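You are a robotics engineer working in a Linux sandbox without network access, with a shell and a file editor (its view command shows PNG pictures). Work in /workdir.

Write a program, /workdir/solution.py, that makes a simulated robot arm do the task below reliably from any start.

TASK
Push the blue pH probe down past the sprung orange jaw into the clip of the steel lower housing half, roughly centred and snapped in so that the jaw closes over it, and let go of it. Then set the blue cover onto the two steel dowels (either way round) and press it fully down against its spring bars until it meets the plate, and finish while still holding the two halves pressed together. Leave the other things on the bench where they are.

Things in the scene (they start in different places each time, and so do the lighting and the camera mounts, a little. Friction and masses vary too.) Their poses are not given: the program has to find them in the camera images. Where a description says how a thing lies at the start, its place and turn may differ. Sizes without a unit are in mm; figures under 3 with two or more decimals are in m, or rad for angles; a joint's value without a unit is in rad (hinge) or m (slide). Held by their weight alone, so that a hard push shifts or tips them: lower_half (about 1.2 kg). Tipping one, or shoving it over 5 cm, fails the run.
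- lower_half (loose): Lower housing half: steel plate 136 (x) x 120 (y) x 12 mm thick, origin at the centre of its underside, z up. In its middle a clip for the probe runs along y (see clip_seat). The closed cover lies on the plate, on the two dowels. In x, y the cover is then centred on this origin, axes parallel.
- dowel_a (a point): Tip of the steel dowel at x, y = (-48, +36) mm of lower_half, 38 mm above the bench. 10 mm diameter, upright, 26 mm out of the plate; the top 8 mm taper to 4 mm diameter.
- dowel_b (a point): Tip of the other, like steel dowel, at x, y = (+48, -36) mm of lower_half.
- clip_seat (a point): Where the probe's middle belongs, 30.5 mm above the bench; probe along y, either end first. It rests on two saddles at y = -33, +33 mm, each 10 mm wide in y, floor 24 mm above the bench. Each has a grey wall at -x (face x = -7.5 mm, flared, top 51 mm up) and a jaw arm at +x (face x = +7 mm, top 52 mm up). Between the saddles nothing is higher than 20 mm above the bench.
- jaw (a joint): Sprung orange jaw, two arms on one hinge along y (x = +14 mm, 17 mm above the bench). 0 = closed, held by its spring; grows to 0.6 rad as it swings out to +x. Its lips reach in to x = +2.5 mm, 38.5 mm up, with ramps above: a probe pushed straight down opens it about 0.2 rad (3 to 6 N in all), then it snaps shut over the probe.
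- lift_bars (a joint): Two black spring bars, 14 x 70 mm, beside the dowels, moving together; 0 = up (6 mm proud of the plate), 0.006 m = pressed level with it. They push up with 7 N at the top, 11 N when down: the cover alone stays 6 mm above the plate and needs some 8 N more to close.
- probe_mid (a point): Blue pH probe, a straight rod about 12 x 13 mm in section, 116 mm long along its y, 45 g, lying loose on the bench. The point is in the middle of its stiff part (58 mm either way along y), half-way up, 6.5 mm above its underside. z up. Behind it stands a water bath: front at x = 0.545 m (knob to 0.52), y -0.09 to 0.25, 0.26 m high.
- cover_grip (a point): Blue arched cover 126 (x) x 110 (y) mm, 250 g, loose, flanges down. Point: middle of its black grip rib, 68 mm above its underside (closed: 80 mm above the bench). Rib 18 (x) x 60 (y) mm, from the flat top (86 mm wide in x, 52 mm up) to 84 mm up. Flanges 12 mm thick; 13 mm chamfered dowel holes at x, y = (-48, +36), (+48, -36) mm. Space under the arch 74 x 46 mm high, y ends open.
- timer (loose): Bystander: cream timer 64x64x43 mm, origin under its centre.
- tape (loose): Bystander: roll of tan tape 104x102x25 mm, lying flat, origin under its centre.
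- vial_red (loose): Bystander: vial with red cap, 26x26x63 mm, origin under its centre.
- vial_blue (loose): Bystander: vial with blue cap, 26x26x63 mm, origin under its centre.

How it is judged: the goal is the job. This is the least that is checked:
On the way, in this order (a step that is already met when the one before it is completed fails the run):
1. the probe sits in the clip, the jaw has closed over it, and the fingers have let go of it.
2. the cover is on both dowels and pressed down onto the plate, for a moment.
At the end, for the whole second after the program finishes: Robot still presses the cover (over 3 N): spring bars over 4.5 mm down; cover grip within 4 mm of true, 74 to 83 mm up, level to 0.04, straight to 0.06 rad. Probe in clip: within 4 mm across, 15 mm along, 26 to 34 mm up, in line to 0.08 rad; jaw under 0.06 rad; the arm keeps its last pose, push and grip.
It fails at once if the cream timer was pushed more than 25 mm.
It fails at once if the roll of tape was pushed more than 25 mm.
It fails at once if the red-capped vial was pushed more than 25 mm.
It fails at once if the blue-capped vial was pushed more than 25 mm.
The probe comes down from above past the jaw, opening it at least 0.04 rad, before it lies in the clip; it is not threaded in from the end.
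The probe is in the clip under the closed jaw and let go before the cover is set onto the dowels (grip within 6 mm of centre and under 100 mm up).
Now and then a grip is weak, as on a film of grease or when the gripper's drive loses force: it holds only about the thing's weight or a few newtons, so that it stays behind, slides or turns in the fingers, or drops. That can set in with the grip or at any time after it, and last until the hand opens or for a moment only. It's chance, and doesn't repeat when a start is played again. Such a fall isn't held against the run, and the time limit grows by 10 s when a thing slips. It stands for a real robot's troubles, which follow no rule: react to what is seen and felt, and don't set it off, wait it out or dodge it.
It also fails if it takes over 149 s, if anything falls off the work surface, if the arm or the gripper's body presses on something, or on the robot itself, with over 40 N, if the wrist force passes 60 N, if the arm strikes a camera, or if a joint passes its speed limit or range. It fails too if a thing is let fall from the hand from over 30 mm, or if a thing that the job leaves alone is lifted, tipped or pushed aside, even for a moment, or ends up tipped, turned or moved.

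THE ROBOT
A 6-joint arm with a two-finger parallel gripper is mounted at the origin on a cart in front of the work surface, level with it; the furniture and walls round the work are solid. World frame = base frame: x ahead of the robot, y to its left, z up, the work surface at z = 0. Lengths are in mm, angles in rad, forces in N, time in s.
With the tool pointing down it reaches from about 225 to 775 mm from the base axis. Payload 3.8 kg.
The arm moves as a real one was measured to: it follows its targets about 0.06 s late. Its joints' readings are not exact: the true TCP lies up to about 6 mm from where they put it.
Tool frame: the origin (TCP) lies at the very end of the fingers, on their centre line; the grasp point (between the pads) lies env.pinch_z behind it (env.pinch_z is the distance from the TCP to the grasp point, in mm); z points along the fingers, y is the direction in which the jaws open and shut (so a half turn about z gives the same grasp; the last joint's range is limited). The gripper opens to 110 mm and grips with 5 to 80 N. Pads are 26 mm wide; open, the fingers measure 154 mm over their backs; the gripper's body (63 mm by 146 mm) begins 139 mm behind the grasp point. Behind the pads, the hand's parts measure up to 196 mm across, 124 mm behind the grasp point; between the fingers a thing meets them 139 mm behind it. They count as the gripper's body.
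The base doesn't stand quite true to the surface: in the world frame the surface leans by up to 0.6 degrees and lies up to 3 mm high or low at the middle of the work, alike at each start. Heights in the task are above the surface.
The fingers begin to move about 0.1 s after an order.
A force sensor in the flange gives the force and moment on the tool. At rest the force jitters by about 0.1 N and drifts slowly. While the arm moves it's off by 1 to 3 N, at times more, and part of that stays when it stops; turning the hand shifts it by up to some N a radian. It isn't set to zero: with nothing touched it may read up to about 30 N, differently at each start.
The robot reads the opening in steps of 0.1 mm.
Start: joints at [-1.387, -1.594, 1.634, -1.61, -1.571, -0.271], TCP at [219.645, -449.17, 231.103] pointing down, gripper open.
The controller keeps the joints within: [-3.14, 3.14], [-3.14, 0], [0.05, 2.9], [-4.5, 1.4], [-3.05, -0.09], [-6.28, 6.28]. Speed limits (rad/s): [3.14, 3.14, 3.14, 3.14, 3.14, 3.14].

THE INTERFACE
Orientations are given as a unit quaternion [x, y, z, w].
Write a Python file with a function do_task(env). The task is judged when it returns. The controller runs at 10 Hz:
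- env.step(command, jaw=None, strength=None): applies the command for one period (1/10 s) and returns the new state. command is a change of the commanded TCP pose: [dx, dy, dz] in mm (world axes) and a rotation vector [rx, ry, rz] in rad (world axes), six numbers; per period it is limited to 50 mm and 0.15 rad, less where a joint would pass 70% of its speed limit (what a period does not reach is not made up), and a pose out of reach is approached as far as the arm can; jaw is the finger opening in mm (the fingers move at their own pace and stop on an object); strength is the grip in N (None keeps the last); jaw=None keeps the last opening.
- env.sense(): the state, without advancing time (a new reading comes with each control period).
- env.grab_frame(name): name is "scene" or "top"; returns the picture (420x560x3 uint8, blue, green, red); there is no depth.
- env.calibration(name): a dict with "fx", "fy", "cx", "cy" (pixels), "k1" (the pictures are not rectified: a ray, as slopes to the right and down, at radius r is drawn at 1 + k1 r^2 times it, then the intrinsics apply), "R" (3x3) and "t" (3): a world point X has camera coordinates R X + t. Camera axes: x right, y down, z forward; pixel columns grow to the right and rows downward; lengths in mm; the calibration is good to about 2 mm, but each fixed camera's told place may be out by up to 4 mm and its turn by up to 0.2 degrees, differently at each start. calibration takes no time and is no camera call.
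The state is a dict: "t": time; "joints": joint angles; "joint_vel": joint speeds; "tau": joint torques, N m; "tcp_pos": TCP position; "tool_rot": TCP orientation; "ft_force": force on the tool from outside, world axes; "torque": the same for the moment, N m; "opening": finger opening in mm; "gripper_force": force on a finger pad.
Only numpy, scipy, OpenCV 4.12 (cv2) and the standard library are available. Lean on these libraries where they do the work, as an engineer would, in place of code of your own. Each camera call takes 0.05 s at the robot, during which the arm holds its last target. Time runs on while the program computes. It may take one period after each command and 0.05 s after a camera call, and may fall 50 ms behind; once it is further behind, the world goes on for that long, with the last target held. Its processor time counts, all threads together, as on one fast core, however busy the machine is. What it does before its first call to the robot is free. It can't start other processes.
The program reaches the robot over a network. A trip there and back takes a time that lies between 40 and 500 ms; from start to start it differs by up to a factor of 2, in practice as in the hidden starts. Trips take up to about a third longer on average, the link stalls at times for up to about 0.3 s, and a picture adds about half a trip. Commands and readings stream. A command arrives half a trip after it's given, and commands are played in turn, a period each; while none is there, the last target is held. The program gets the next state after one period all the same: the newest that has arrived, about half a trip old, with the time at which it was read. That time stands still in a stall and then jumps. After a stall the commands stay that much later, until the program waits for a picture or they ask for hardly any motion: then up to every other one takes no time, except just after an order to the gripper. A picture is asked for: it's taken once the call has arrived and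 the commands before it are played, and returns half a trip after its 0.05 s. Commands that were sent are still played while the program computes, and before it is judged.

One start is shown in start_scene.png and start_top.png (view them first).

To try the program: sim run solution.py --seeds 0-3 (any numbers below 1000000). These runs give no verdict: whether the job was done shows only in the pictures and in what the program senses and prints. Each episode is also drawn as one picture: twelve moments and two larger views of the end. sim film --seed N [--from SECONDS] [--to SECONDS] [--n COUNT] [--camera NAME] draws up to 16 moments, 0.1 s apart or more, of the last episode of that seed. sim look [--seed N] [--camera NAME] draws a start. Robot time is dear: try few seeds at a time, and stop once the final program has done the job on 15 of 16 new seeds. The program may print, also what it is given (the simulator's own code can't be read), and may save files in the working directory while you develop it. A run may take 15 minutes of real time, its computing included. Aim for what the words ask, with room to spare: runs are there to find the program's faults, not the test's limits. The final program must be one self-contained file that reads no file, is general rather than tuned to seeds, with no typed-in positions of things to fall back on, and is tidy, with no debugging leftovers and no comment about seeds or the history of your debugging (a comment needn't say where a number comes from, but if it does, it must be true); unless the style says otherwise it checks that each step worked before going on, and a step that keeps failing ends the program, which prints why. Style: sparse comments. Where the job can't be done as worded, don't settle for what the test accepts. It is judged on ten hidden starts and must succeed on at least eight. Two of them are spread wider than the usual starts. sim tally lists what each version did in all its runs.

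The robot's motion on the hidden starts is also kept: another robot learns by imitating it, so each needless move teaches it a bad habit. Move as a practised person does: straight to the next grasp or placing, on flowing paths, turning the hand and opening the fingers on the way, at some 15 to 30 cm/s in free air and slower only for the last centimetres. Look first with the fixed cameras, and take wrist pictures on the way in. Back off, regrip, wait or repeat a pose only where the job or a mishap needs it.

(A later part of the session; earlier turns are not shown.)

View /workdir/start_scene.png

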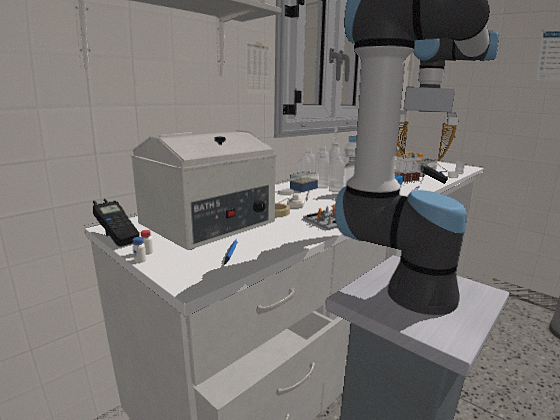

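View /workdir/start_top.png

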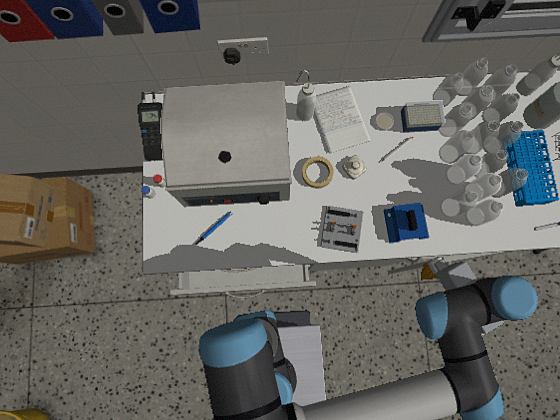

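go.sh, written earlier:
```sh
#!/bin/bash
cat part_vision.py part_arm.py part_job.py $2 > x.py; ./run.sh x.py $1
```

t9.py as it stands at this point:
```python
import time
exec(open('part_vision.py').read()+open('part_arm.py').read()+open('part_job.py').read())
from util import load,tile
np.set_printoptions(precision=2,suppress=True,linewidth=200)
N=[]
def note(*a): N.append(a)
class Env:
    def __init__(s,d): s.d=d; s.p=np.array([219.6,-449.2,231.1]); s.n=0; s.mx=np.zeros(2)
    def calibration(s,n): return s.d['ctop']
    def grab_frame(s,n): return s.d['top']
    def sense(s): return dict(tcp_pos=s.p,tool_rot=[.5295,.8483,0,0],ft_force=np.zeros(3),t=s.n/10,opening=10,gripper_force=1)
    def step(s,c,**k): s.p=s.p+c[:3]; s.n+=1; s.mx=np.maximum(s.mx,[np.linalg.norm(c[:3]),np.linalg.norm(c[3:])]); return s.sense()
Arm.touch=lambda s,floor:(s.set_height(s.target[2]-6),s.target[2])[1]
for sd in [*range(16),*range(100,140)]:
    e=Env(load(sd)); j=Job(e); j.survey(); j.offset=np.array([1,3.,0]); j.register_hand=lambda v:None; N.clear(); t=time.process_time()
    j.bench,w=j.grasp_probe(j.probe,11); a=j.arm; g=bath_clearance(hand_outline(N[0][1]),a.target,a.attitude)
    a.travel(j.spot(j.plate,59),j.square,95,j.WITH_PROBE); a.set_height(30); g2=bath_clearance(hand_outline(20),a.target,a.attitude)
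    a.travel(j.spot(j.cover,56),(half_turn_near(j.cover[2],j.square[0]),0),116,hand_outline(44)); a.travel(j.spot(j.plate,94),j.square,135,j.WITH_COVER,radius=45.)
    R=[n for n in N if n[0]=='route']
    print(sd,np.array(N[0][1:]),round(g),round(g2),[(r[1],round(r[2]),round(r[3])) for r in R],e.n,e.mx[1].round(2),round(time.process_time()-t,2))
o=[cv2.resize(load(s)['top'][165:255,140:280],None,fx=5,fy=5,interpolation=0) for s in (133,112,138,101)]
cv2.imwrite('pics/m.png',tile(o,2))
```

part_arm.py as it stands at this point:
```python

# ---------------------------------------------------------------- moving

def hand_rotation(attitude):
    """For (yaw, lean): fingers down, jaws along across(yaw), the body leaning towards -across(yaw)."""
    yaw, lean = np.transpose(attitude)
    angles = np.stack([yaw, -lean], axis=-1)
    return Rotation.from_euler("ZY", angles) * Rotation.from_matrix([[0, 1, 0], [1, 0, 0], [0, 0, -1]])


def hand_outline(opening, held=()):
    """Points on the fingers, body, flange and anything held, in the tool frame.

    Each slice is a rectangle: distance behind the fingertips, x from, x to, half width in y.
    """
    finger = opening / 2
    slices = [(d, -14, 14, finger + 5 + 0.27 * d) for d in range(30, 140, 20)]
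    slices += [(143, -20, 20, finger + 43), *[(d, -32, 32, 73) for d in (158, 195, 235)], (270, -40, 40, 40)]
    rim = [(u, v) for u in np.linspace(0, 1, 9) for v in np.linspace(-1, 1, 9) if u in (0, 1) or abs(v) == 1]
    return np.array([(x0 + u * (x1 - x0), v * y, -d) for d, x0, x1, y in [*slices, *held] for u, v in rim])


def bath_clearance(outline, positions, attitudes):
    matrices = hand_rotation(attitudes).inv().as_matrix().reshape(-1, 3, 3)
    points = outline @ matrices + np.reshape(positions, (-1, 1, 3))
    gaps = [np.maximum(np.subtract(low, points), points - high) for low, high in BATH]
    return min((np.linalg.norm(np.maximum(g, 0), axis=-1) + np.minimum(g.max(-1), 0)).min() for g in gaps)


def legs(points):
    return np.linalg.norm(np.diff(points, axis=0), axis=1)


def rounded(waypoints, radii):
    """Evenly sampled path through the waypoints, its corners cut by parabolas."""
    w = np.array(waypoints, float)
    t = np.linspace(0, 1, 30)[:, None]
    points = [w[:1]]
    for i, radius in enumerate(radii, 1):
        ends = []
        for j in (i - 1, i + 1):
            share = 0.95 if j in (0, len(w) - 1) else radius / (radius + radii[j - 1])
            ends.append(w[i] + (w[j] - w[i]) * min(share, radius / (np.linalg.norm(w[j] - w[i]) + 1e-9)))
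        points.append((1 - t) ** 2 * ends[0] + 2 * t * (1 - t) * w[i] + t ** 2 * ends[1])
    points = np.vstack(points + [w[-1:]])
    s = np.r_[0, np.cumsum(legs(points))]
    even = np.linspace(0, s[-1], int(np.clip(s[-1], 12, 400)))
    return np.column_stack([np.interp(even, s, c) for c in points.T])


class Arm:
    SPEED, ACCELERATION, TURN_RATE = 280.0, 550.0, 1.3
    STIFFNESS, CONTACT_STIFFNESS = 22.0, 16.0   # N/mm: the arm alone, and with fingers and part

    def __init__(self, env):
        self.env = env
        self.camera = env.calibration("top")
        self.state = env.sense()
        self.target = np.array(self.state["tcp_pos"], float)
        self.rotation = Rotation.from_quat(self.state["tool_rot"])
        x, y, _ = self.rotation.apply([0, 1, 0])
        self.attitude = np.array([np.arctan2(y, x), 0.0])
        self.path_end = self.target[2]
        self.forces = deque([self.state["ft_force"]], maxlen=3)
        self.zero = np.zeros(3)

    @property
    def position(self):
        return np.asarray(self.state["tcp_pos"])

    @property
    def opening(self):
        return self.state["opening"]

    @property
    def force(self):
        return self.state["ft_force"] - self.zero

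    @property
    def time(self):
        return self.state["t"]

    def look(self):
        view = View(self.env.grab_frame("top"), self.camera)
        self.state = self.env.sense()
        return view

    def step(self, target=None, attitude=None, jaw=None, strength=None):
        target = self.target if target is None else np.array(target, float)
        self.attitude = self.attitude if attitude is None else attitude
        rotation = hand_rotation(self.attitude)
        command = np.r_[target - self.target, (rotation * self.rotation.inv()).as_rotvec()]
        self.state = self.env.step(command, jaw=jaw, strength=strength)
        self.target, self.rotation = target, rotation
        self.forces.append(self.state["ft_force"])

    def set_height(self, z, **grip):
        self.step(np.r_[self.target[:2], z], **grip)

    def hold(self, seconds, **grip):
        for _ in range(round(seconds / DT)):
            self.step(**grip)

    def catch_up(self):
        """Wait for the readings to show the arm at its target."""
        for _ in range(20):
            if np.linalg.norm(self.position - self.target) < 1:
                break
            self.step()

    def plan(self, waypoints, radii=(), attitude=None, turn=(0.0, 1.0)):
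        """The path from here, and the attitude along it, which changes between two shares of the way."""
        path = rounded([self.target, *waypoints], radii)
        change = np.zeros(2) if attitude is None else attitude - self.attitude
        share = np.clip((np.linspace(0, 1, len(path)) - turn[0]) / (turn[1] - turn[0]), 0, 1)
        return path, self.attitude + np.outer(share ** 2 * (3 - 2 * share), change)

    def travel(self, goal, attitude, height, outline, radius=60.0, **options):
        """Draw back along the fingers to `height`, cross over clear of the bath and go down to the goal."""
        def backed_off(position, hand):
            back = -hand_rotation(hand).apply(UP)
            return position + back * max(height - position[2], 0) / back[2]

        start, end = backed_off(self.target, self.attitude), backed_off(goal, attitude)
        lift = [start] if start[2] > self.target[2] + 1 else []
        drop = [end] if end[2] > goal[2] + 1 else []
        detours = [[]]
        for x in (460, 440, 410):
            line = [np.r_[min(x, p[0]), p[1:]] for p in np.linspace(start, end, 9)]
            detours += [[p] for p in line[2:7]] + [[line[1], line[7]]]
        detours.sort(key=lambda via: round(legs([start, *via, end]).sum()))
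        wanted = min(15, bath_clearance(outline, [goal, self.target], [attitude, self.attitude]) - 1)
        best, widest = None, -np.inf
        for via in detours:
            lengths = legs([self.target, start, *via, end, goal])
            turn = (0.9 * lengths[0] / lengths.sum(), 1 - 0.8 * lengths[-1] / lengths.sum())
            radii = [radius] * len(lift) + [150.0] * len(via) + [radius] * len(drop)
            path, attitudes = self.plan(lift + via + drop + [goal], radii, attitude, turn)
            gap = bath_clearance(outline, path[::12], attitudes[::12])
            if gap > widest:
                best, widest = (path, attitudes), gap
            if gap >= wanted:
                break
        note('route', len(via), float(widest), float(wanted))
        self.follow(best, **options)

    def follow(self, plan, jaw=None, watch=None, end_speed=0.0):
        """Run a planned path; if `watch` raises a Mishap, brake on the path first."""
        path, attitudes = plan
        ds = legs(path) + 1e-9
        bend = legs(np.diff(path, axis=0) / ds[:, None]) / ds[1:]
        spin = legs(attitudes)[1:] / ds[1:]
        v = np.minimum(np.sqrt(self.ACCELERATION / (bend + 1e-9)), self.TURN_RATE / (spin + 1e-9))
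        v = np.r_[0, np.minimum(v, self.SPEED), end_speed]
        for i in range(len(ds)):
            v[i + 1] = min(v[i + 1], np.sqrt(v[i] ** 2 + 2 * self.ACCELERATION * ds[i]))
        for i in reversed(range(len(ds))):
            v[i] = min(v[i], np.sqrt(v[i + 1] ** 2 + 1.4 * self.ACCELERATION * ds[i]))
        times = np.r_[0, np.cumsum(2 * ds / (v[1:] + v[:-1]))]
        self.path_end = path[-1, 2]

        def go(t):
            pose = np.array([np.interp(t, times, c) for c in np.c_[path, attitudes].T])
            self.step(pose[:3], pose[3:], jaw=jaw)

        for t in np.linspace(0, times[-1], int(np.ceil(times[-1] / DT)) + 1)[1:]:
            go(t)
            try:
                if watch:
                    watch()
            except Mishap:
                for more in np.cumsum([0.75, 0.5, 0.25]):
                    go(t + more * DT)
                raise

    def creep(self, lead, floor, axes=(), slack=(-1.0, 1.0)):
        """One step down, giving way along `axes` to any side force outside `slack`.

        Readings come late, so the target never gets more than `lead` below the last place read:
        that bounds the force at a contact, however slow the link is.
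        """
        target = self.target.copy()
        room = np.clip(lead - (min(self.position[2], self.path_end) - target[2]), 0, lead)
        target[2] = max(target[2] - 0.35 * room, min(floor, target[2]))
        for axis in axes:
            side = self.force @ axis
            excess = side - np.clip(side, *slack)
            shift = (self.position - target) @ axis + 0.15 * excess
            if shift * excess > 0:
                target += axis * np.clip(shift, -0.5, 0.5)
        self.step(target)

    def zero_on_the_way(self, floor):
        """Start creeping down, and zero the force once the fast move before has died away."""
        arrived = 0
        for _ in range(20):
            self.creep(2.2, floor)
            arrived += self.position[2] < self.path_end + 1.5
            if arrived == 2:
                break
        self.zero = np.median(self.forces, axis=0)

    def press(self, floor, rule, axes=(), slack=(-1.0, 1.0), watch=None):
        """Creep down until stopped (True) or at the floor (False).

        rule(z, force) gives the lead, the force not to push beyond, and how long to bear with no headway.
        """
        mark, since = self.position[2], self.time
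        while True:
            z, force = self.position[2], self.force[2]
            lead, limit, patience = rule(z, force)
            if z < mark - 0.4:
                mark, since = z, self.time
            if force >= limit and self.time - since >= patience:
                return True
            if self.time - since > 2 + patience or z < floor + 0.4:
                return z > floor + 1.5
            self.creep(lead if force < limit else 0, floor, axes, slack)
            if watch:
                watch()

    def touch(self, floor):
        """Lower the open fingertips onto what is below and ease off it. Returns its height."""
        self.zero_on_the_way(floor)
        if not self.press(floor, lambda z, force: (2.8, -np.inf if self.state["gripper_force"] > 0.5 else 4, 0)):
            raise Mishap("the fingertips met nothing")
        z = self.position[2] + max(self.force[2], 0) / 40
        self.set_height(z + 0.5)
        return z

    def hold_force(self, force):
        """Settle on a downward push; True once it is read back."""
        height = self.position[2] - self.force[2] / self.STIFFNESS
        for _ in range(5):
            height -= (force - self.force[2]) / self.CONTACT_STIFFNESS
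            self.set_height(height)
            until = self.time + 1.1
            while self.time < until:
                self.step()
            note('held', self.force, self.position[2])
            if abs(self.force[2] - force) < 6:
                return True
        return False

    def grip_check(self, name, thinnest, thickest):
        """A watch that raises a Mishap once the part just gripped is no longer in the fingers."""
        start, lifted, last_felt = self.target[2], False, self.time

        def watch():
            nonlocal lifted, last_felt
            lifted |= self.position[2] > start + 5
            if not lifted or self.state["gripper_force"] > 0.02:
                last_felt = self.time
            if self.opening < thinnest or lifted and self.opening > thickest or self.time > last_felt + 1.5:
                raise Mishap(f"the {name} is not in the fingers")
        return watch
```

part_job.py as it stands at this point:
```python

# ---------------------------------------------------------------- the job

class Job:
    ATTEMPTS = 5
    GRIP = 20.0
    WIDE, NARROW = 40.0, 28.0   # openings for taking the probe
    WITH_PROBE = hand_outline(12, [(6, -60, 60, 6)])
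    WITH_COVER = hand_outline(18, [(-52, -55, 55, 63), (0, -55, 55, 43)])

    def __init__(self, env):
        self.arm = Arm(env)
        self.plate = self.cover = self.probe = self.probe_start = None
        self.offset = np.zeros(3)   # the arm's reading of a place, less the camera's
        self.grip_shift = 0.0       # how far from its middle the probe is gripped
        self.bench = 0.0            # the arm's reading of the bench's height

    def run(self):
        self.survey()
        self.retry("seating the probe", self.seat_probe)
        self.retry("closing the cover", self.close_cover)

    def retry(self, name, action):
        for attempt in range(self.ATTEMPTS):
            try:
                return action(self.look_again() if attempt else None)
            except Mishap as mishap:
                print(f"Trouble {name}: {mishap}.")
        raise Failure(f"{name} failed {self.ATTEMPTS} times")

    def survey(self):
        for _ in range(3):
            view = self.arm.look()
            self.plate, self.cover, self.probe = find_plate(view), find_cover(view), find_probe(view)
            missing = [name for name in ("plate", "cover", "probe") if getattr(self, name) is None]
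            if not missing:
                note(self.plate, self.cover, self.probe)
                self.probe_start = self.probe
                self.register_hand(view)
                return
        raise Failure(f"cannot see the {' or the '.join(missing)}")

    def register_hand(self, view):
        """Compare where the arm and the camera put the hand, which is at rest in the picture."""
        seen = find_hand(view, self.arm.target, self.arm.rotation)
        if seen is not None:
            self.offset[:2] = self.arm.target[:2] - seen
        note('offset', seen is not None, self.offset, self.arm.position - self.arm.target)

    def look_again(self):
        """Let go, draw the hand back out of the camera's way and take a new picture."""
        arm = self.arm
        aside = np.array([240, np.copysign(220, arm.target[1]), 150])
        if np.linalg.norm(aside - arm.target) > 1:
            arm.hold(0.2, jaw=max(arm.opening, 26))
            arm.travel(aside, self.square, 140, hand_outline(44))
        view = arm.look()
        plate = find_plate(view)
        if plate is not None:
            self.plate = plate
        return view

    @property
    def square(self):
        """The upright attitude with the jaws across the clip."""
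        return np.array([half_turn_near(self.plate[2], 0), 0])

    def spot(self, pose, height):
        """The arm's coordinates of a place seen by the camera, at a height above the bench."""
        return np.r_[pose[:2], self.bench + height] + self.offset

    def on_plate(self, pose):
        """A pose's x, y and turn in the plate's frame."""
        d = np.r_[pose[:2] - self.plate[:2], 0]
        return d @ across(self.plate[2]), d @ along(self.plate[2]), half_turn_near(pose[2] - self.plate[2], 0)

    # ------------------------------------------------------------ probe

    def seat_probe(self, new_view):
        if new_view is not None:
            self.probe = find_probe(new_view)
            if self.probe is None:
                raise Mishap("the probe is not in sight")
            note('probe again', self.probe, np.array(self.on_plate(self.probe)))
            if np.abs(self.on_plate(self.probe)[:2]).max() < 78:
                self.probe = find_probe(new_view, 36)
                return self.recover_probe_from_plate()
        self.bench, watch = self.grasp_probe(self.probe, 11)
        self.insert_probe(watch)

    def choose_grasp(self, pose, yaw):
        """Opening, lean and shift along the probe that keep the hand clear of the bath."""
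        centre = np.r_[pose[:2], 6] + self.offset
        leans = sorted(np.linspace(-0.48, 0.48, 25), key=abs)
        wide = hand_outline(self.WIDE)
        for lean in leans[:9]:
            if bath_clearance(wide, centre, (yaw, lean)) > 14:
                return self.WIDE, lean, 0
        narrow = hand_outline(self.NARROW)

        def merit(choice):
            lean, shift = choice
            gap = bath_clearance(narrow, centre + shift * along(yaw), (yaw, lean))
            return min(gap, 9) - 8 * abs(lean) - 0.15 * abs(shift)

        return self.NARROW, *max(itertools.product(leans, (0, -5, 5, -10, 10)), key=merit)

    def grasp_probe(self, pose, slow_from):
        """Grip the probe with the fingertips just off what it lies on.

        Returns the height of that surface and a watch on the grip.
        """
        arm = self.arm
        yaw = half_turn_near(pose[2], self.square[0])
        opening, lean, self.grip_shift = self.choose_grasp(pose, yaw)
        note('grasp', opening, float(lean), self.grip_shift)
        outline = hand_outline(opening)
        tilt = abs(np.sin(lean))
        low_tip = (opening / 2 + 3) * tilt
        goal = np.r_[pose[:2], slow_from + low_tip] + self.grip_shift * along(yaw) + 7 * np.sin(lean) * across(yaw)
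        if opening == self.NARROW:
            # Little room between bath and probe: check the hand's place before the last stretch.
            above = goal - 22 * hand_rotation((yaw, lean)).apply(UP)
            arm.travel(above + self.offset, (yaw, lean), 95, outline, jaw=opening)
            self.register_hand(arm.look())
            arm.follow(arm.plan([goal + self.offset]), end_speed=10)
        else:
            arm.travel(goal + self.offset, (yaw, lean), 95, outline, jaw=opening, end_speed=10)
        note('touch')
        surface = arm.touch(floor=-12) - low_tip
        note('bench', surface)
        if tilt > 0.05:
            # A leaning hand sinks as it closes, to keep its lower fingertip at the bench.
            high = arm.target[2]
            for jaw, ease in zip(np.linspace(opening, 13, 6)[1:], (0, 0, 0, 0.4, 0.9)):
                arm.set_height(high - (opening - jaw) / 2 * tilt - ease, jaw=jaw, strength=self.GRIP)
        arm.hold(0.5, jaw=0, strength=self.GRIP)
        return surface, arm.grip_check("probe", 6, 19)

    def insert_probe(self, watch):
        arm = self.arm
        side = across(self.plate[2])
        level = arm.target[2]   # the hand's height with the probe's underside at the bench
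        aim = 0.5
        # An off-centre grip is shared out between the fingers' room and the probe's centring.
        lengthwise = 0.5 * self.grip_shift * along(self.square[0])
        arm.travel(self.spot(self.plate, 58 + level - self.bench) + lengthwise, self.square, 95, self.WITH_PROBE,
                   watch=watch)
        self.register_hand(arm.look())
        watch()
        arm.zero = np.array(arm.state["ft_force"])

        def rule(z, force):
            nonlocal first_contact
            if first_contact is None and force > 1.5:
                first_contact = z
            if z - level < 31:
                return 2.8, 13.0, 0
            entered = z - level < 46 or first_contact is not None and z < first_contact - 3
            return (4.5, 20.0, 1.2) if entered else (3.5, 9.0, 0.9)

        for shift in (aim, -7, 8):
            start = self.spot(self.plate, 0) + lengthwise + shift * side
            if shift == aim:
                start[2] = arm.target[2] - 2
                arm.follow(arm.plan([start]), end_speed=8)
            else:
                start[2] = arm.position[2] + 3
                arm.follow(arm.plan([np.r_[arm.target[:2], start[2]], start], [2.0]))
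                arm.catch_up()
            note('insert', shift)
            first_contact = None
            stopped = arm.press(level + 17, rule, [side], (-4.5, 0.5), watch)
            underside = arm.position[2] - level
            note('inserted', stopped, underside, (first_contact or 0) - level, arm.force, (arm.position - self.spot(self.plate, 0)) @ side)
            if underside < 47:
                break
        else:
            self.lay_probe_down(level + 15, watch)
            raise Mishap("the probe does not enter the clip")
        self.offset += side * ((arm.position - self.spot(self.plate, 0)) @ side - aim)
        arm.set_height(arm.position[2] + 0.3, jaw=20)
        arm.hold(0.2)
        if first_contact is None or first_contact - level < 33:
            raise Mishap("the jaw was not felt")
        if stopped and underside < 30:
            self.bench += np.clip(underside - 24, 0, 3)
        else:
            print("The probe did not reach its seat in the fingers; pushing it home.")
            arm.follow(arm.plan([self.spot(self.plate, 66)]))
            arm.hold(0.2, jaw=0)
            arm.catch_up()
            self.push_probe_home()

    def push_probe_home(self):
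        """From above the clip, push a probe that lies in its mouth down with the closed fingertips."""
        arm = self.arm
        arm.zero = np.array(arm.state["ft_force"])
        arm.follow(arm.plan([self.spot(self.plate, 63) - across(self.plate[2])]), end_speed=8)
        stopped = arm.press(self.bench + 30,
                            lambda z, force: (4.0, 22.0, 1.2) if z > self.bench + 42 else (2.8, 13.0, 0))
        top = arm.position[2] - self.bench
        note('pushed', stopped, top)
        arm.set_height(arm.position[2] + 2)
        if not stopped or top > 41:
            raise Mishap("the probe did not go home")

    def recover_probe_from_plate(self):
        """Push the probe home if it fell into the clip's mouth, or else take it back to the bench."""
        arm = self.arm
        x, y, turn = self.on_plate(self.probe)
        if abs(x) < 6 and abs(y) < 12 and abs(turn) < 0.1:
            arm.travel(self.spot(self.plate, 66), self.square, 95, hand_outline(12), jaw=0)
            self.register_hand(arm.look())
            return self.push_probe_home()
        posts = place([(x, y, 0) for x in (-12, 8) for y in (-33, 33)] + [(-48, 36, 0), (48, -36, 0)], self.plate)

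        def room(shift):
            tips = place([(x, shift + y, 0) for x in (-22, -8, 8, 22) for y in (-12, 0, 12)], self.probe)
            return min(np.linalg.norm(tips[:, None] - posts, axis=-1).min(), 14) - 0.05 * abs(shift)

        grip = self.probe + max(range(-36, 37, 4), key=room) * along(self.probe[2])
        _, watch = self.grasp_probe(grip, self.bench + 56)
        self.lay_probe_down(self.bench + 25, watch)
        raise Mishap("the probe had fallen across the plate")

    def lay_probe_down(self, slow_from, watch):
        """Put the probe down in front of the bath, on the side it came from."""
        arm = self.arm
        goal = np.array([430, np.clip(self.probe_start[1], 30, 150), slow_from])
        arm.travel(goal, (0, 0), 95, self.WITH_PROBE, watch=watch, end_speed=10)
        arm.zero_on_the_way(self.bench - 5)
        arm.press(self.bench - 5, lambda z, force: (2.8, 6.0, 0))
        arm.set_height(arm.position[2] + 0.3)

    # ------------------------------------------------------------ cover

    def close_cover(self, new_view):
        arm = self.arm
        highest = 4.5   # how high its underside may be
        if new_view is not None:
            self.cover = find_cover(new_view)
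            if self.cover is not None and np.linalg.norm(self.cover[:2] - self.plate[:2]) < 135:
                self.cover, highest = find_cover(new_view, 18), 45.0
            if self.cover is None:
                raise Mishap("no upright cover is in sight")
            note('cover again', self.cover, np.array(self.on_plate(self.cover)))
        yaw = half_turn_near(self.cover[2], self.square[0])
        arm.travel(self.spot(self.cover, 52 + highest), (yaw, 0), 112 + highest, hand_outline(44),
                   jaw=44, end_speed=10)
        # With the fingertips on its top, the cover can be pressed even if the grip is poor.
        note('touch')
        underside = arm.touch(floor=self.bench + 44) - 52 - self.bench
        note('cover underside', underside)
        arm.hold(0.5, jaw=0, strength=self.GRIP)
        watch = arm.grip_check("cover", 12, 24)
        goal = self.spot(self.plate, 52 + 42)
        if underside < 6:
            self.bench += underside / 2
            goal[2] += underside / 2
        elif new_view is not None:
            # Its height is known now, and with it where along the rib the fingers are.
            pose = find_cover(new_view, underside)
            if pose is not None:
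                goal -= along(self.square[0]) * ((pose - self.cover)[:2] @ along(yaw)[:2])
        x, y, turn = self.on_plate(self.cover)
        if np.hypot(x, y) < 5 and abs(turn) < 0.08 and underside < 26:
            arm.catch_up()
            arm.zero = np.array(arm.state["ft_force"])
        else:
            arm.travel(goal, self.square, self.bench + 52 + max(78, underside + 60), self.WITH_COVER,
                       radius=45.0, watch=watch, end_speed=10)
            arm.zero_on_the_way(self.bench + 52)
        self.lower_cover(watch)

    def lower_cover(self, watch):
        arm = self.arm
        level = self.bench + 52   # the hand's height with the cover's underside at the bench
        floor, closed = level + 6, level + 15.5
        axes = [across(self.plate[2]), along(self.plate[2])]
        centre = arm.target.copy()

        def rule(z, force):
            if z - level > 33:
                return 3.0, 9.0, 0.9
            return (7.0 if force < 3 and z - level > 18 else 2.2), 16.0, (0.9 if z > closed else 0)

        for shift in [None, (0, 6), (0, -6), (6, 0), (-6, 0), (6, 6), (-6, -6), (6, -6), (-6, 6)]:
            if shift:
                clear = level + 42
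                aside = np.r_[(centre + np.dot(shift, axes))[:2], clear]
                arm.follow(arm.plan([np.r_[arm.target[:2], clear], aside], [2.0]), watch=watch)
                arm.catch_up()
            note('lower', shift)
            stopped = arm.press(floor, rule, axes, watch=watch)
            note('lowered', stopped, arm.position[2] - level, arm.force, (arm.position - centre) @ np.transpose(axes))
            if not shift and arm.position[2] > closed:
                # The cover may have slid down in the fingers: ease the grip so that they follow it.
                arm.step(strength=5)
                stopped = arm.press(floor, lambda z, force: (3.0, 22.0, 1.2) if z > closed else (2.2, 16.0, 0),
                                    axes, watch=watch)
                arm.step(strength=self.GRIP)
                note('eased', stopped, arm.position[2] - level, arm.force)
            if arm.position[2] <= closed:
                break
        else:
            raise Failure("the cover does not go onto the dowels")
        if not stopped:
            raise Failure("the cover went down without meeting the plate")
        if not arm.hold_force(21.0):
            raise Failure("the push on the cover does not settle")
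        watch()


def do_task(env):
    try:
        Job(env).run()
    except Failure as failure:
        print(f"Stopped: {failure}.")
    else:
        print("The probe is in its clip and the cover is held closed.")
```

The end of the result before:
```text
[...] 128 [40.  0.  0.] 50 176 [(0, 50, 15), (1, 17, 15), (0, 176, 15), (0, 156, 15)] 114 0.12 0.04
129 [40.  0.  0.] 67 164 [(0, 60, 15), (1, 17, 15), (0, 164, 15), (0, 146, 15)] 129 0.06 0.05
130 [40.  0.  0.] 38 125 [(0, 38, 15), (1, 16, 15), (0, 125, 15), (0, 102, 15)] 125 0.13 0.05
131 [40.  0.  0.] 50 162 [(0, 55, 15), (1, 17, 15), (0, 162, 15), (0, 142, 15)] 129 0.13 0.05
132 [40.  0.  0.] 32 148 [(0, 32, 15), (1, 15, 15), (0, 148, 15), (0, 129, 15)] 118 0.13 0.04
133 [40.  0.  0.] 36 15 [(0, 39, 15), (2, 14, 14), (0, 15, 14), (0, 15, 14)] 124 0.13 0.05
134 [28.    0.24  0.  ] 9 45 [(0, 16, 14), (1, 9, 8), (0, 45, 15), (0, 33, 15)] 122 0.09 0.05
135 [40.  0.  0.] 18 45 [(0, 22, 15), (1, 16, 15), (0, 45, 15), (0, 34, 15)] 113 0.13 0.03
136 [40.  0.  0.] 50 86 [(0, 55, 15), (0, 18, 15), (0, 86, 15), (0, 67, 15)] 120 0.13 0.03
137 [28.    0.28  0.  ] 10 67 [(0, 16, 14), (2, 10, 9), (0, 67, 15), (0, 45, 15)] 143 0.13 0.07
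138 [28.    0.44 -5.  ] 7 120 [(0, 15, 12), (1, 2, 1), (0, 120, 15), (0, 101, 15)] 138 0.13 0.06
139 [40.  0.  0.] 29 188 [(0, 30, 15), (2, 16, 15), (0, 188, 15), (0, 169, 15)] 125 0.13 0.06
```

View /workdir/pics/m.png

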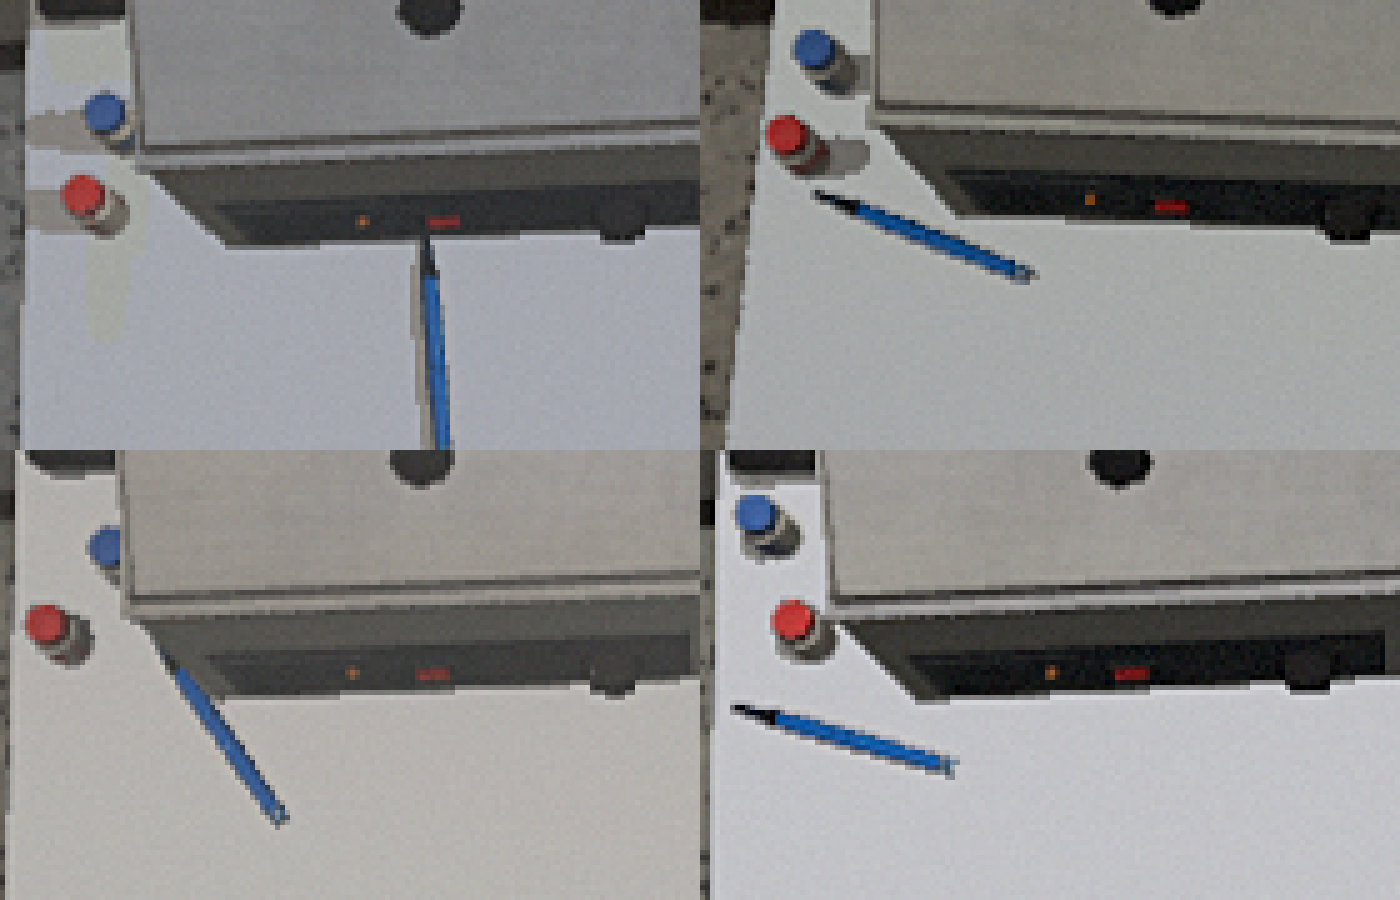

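```bash
cd /workdir; python3 - <<'E'
s=open('part_arm.py').read()
a=s.index("def bath_clearance"); b=s.index("def legs")
s=s[:a]+'''def bath_clearance(outline, positions, attitudes):
    """The gap between outline and bath at one pose, or at each of several; negative inside it."""
    points = outline @ hand_rotation(attitudes).inv().as_matrix() + np.expand_dims(positions, -2)
    outside = np.array([np.maximum(np.subtract(low, points), points - high) for low, high in BATH])
    gaps = np.linalg.norm(np.maximum(outside, 0), axis=-1) + np.minimum(outside.max(-1), 0)
    return gaps.min(axis=(0, -1))


'''+s[b:]
s=s.replace("        wanted = min(15, bath_clearance(outline, [goal, self.target], [attitude, self.attitude]) - 1)\n","        first, last = bath_clearance(outline, [self.target, goal], [self.attitude, attitude]) - 1\n")
a=s.index("            gap = bath_clearance(outline, path[::12]"); b=s.index("        self.follow(best")
s=s[:a]+'''            gone = np.linspace(0, lengths.sum(), len(path))
            wanted = np.minimum(15, np.minimum(first + 0.05 * gone, last + 0.05 * gone[::-1]))
            spare = (bath_clearance(outline, path[::12], attitudes[::12]) - wanted[::12]).min()
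            if spare > widest:
                best, widest = (path, attitudes), spare
            if spare >= 0:
                break
        note('route', len(via), float(widest), float(min(first, last)))
'''+s[b:]
open('part_arm.py','w').write(s)
E
sed -i 's/min(gap, 9) - 8/min(gap, 8) - 8/' part_job.py; python3 t9.py | awk 'NR%3==0 || /^138|^13 /'; ./go.sh 112,138,116,133,106,117,132,103 | grep -v -e route -e touch -e "lower N" -e "insert 0"
```

```text
2 [40.  0.  0.] 45 146 [(0, 30, 44), (1, 8, 44), (0, 131, 145), (0, 110, 124)] 121 0.1 0.06
5 [28.    0.36  0.  ] 5 141 [(0, 3, 12), (1, 1, 6), (0, 126, 140), (0, 106, 119)] 132 0.1 0.07
8 [40.  0.  0.] 48 86 [(0, 33, 47), (0, 24, 47), (0, 71, 85), (0, 64, 78)] 117 0.06 0.03
11 [40.  0.  0.] 74 118 [(0, 59, 73), (0, 16, 73), (0, 103, 117), (0, 81, 95)] 121 0.12 0.03
13 [40.  0.  0.] 62 44 [(0, 40, 61), (2, -3, 15), (0, 29, 43), (0, 5, 19)] 139 0.13 0.08
14 [28.    0.36  0.  ] 7 118 [(0, 3, 12), (0, 1, 6), (0, 103, 117), (0, 94, 108)] 138 0.13 0.06
101 [28.    0.28  0.  ] 6 120 [(0, 2, 10), (0, 1, 5), (0, 105, 119), (0, 90, 103)] 140 0.04 0.05
104 [40.  0.  0.] 59 120 [(0, 44, 58), (1, 0, 58), (0, 105, 119), (0, 83, 97)] 125 0.08 0.04
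107 [40.  0.  0.] 27 150 [(0, 16, 28), (1, 0, 32), (0, 135, 149), (0, 115, 128)] 113 0.13 0.03
110 [40.  0.  0.] 59 41 [(0, 36, 58), (0, 3, 40), (0, 26, 40), (0, 15, 29)] 124 0.09 0.03
113 [40.  0.  0.] 32 124 [(0, 17, 31), (1, 3, 17), (0, 109, 123), (0, 87, 100)] 124 0.1 0.05
116 [28.   0.2  0. ] 7 12 [(0, 2, 10), (2, 0, 6), (2, -1, 11), (0, 1, 11)] 135 0.13 0.11
119 [40.  0.  0.] 42 66 [(0, 33, 46), (1, 0, 41), (0, 51, 65), (0, 29, 42)] 111 0.13 0.04
122 [40.  0.  0.] 29 72 [(0, 16, 30), (2, 1, 31), (0, 57, 71), (0, 36, 49)] 109 0.13 0.05
125 [28.   0.2  0. ] 7 204 [(0, 2, 10), (1, 1, 6), (0, 189, 203), (0, 170, 184)] 130 0.06 0.07
128 [40.  0.  0.] 50 176 [(0, 35, 49), (1, 2, 49), (0, 161, 175), (0, 141, 155)] 114 0.12 0.05
131 [40.  0.  0.] 50 162 [(0, 40, 51), (1, 2, 28), (0, 147, 161), (0, 127, 141)] 129 0.13 0.05
134 [28.    0.24  0.  ] 9 45 [(0, 2, 14), (2, 1, 8), (0, 30, 44), (0, 18, 32)] 123 0.09 0.06
137 [28.    0.28  0.  ] 10 67 [(0, 2, 14), (1, 1, 9), (0, 52, 66), (0, 30, 44)] 145 0.13 0.08
138 [28.    0.44 -5.  ] 7 120 [(0, 2, 12), (1, 1, 1), (0, 105, 119), (0, 86, 100)] 140 0.13 0.07
seed 112: ran (38.43 s, 0.07 s of it while the program computed)
  peaks (forces smoothed over 0.04 s; joint_speed as a share of its limit): {'wrist_N': 29.93, 'joint_speed': 0.47}
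  printed:
    [0 0.5] [ 448.43 -185.32   -0.34] [ 489.93 -370.79    2.62] [532.25 267.97  -0.33]
    [0 0.5] offset True [ 3.01 -3.54  0.  ] [0. 0. 0.]
    [0 0.5] grasp 28.0 0.48 10
    [38 5.1] offset True [0.17 0.24 0.  ] [-0.   -0.02 -0.03]
    [68 8.1] bench 4.48
    [109 12.9] offset True [ 2.51 -1.76  0.  ] [-0.05  0.03 -0.07]
    [183 20.4] inserted True 26.55 50.12 [-3.35  2.93 13.61] 0.55
    [234 25.5] cover underside -0.94
    [333 35.3] lowered True 11.35 [-4.79  3.35 18.59] [ 0.64 -0.01]
    [346 36.7] held [-2.3   2.07 18.91] 69.88
    The probe is in its clip and the cover is held closed.
    LOG r_1799215388174065055
seed 138: ran (37.25 s, 0.06 s of it while the program computed)
  peaks (forces smoothed over 0.04 s; joint_speed as a share of its limit): {'wrist_N': 25.15, 'joint_speed': 0.61}
  printed:
    [0 0.4] [ 509.56 -265.07    0.31] [ 528.64 -489.91    2.56] [520.07 240.12   2.16]
    [0 0.4] offset True [2.24 4.16 0.  ] [0. 0. 0.]
    [0 0.4] grasp 28.0 0.44 -5
    [38 4.9] offset True [0.26 8.04 0.  ] [-0.01 -0.02 -0.04]
    [65 7.7] bench 4.83
    [110 12.8] offset True [2.21 6.42 0.  ] [-0.05  0.04 -0.11]
    [184 20.3] inserted True 25.43 49.35 [-3.62  0.76 13.36] 1.21
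    [230 24.9] cover underside 0.57
    [325 34.3] lowered True 11.59 [-4.72  3.05 18.37] [ 0.4  -0.36]
    [337 35.5] held [-3.49  2.6  17.04] 70.16
    The probe is in its clip and the cover is held closed.
    LOG r_1799215382721313850
seed 116: ran (41.4 s, 0.11 s of it while the program computed)
  peaks (forces smoothed over 0.04 s; joint_speed as a share of its limit): {'wrist_N': 33.68, 'joint_speed': 0.53}
  printed:
    [0 0.7] [456.26 -96.59   0.31] [ 434.69 -333.38    1.46] [492.7  223.45  -0.13]
    [0 0.7] offset True [ 4.04 -3.22  0.  ] [0. 0. 0.]
    [0 0.7] grasp 28.0 0.24 0
    [36 5.5] offset True [0.93 2.3  0.  ] [-0.  0. -0.]
    [70 8.9] bench 4.86
    [109 13.7] offset True [2.94 0.4  0.  ] [-0.03  0.01 -0.03]
    [198 22.6] inserted True 24.4 48.18 [-5.06  1.8  15.42] 0.15
    [247 27.5] cover underside 1.37
    [355 38.3] lowered True 12.17 [-5.39  2.77 17.24] [0.38 0.55]
    [367 39.5] held [-5.3   2.28 20.14] 70.03
    The probe is in its clip and the cover is held closed.
    LOG r_1799215387203468419
seed 133: ran (37.97 s, 0.06 s of it while the program computed)
  peaks (forces smoothed over 0.04 s; joint_speed as a share of its limit): {'wrist_N': 32.58, 'joint_speed': 0.62}
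  printed:
    [0 0.6] [ 463.92 -140.88    0.05] [ 504.01 -399.5     0.94] [468.63 118.87   1.62]
    [0 0.6] offset True [ 0.69 -2.11  0.  ] [0. 0. 0.]
    [0 0.6] grasp 40.0 0.0 0
    [59 6.5] bench 5.31
    [94 10.8] offset True [ 0.01 -0.4   0.  ] [-0.03  0.02 -0.05]
    [183 19.8] inserted True 23.89 50.03 [-4.57  2.36 16.56] 0.27
    [231 24.6] cover underside 1.24
    [333 34.8] lowered True 12.21 [-5.01  2.81 19.09] [1.4  0.32]
    [346 36.1] held [-5.15  2.97 20.47] 70.09
    The probe is in its clip and the cover is held closed.
    LOG r_1799215382866064306
seed 106: ran (46.43 s, 0.06 s of it while the program computed)
  peaks (forces smoothed over 0.04 s; joint_speed as a share of its limit): {'wrist_N': 27.03, 'joint_speed': 0.33}
  printed:
    [0 0.7] [ 452.54 -173.42   -0.02] [ 486.68 -461.73    0.15] [459.04 130.11  -0.01]
    [0 0.7] offset True [5.3  1.32 0.  ] [0. 0. 0.]
    [0 0.7] grasp 40.0 0.08 0
    [58 6.4] bench 5.28
    Trouble seating the probe: the probe is not in the fingers.
    [100 11.5] probe again [465.27 130.87  -0.02] [  6.23 304.51   0.  ]
    [100 11.5] grasp 40.0 0.12 0
    [147 16.2] bench 4.9
    [183 20.6] offset True [5.14 4.56 0.  ] [-0.05  0.03 -0.08]
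    [263 28.7] inserted True 24.07 48.72 [-3.48  2.12 13.32] 1.49
    [310 33.4] cover underside 1.5
    [410 43.4] lowered True 12.21 [-4.03  2.81 16.83] [0.44 0.1 ]
    [423 44.6] held [-4.31  2.79 20.53] 69.83
    The probe is in its clip and the cover is held closed.
    LOG r_1799215422151428176
seed 117: ran (39.91 s, 0.07 s of it while the program computed)
  peaks (forces smoothed over 0.04 s; joint_speed as a share of its limit): {'wrist_N': 29.48, 'joint_speed': 0.3}
  printed:
    [0 0.8] [ 465.37 -208.01   -0.1 ] [ 436.06 -436.9     2.21] [461.05  38.23   0.17]
    [0 0.8] offset True [ 4.76 -1.5   0.  ] [0. 0. 0.]
    [0 0.8] grasp 40.0 0.16 0
    [62 7.0] bench 4.8
    [96 11.4] offset True [4.67 0.23 0.  ] [-0.04  0.03 -0.06]
    [189 20.6] inserted True 24.45 48.15 [-2.34  1.93 13.03] 1.76
    [237 25.4] cover underside 1.72
    [349 36.7] lowered True 12.12 [-5.3   3.68 18.05] [ 0.55 -0.2 ]
    [361 37.9] held [-2.77  2.26 17.73] 70.21
    The probe is in its clip and the cover is held closed.
    LOG r_1799215414136907343
seed 132: ran (43.83 s, 0.07 s of it while the program computed)
  peaks (forces smoothed over 0.04 s; joint_speed as a share of its limit): {'wrist_N': 27.5, 'joint_speed': 0.45}
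  printed:
    [0 0.7] [ 495.15 -291.67    0.27] [ 523.8  -456.31    1.66] [437.52  74.73  -0.04]
    [0 0.7] offset True [0.23 2.6  0.  ] [0. 0. 0.]
    [0 0.7] grasp 40.0 0.0 0
    [59 6.6] bench 5.44
    [93 11.0] offset True [0.78 5.22 0.  ] [-0.03  0.02 -0.04]
    [123 13.9] inserted True 52.53 54.14 [-5.55  3.32 20.45] 0.75
    [135 15.0] insert -7
    [221 23.8] inserted True 25.93 47.86 [-3.09  3.57 13.5 ] -2.94
    [277 29.3] cover underside -0.74
    [391 40.8] lowered True 11.32 [-4.56  4.21 16.79] [1.26 0.55]
    [403 41.9] held [-2.72  2.79 16.36] 70.31
    The probe is in its clip and the cover is held closed.
    LOG r_1799215422266651647
seed 103: ran (47.5 s, 0.05 s of it while the program computed)
  peaks (forces smoothed over 0.04 s; joint_speed as a share of its limit): {'wrist_N': 33.04, 'joint_speed': 0.65}
  printed:
    [0 0.5] [ 465.46 -157.37    0.25] [ 531.55 -461.44    0.74] [423.2  -20.66  -0.58]
    [0 0.5] offset True [ 2.52 -8.27  0.  ] [0. 0. 0.]
    [0 0.5] grasp 40.0 0.0 0
    [54 5.9] bench 5.69
    Trouble seating the probe: the probe is not in the fingers.
    [93 10.8] probe again [423.98 -21.56  -0.6 ] [ -6.1  141.87  -0.85]
    [93 10.8] grasp 40.0 0.0 0
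    [142 15.7] bench 5.64
    [168 19.2] offset True [ 2.69 -5.19  0.  ] [-0.03  0.01 -0.05]
    [257 28.2] inserted True 23.59 51.63 [-3.86  2.86 13.91] 1.4
    [308 33.3] cover underside 0.93
    [418 44.3] lowered True 11.89 [-5.27  2.52 18.19] [0.95 0.12]
    [431 45.6] held [-4.85  3.27 19.36] 69.96
    The probe is in its clip and the cover is held closed.
    LOG r_1799215427092818869
seed 103 drawn, picture: /workdir/pics/film_82_103.png
seed 106 drawn, picture: /workdir/pics/film_82_106.png
seed 112 drawn, picture: /workdir/pics/film_82_112.png
seed 116 drawn, picture: /workdir/pics/film_82_116.png
seed 117 drawn, picture: /workdir/pics/film_82_117.png
seed 132 drawn, picture: /workdir/pics/film_82_132.png
seed 133 drawn, picture: /workdir/pics/film_82_133.png
seed 138 drawn, picture: /workdir/pics/film_82_138.png
8 run
```

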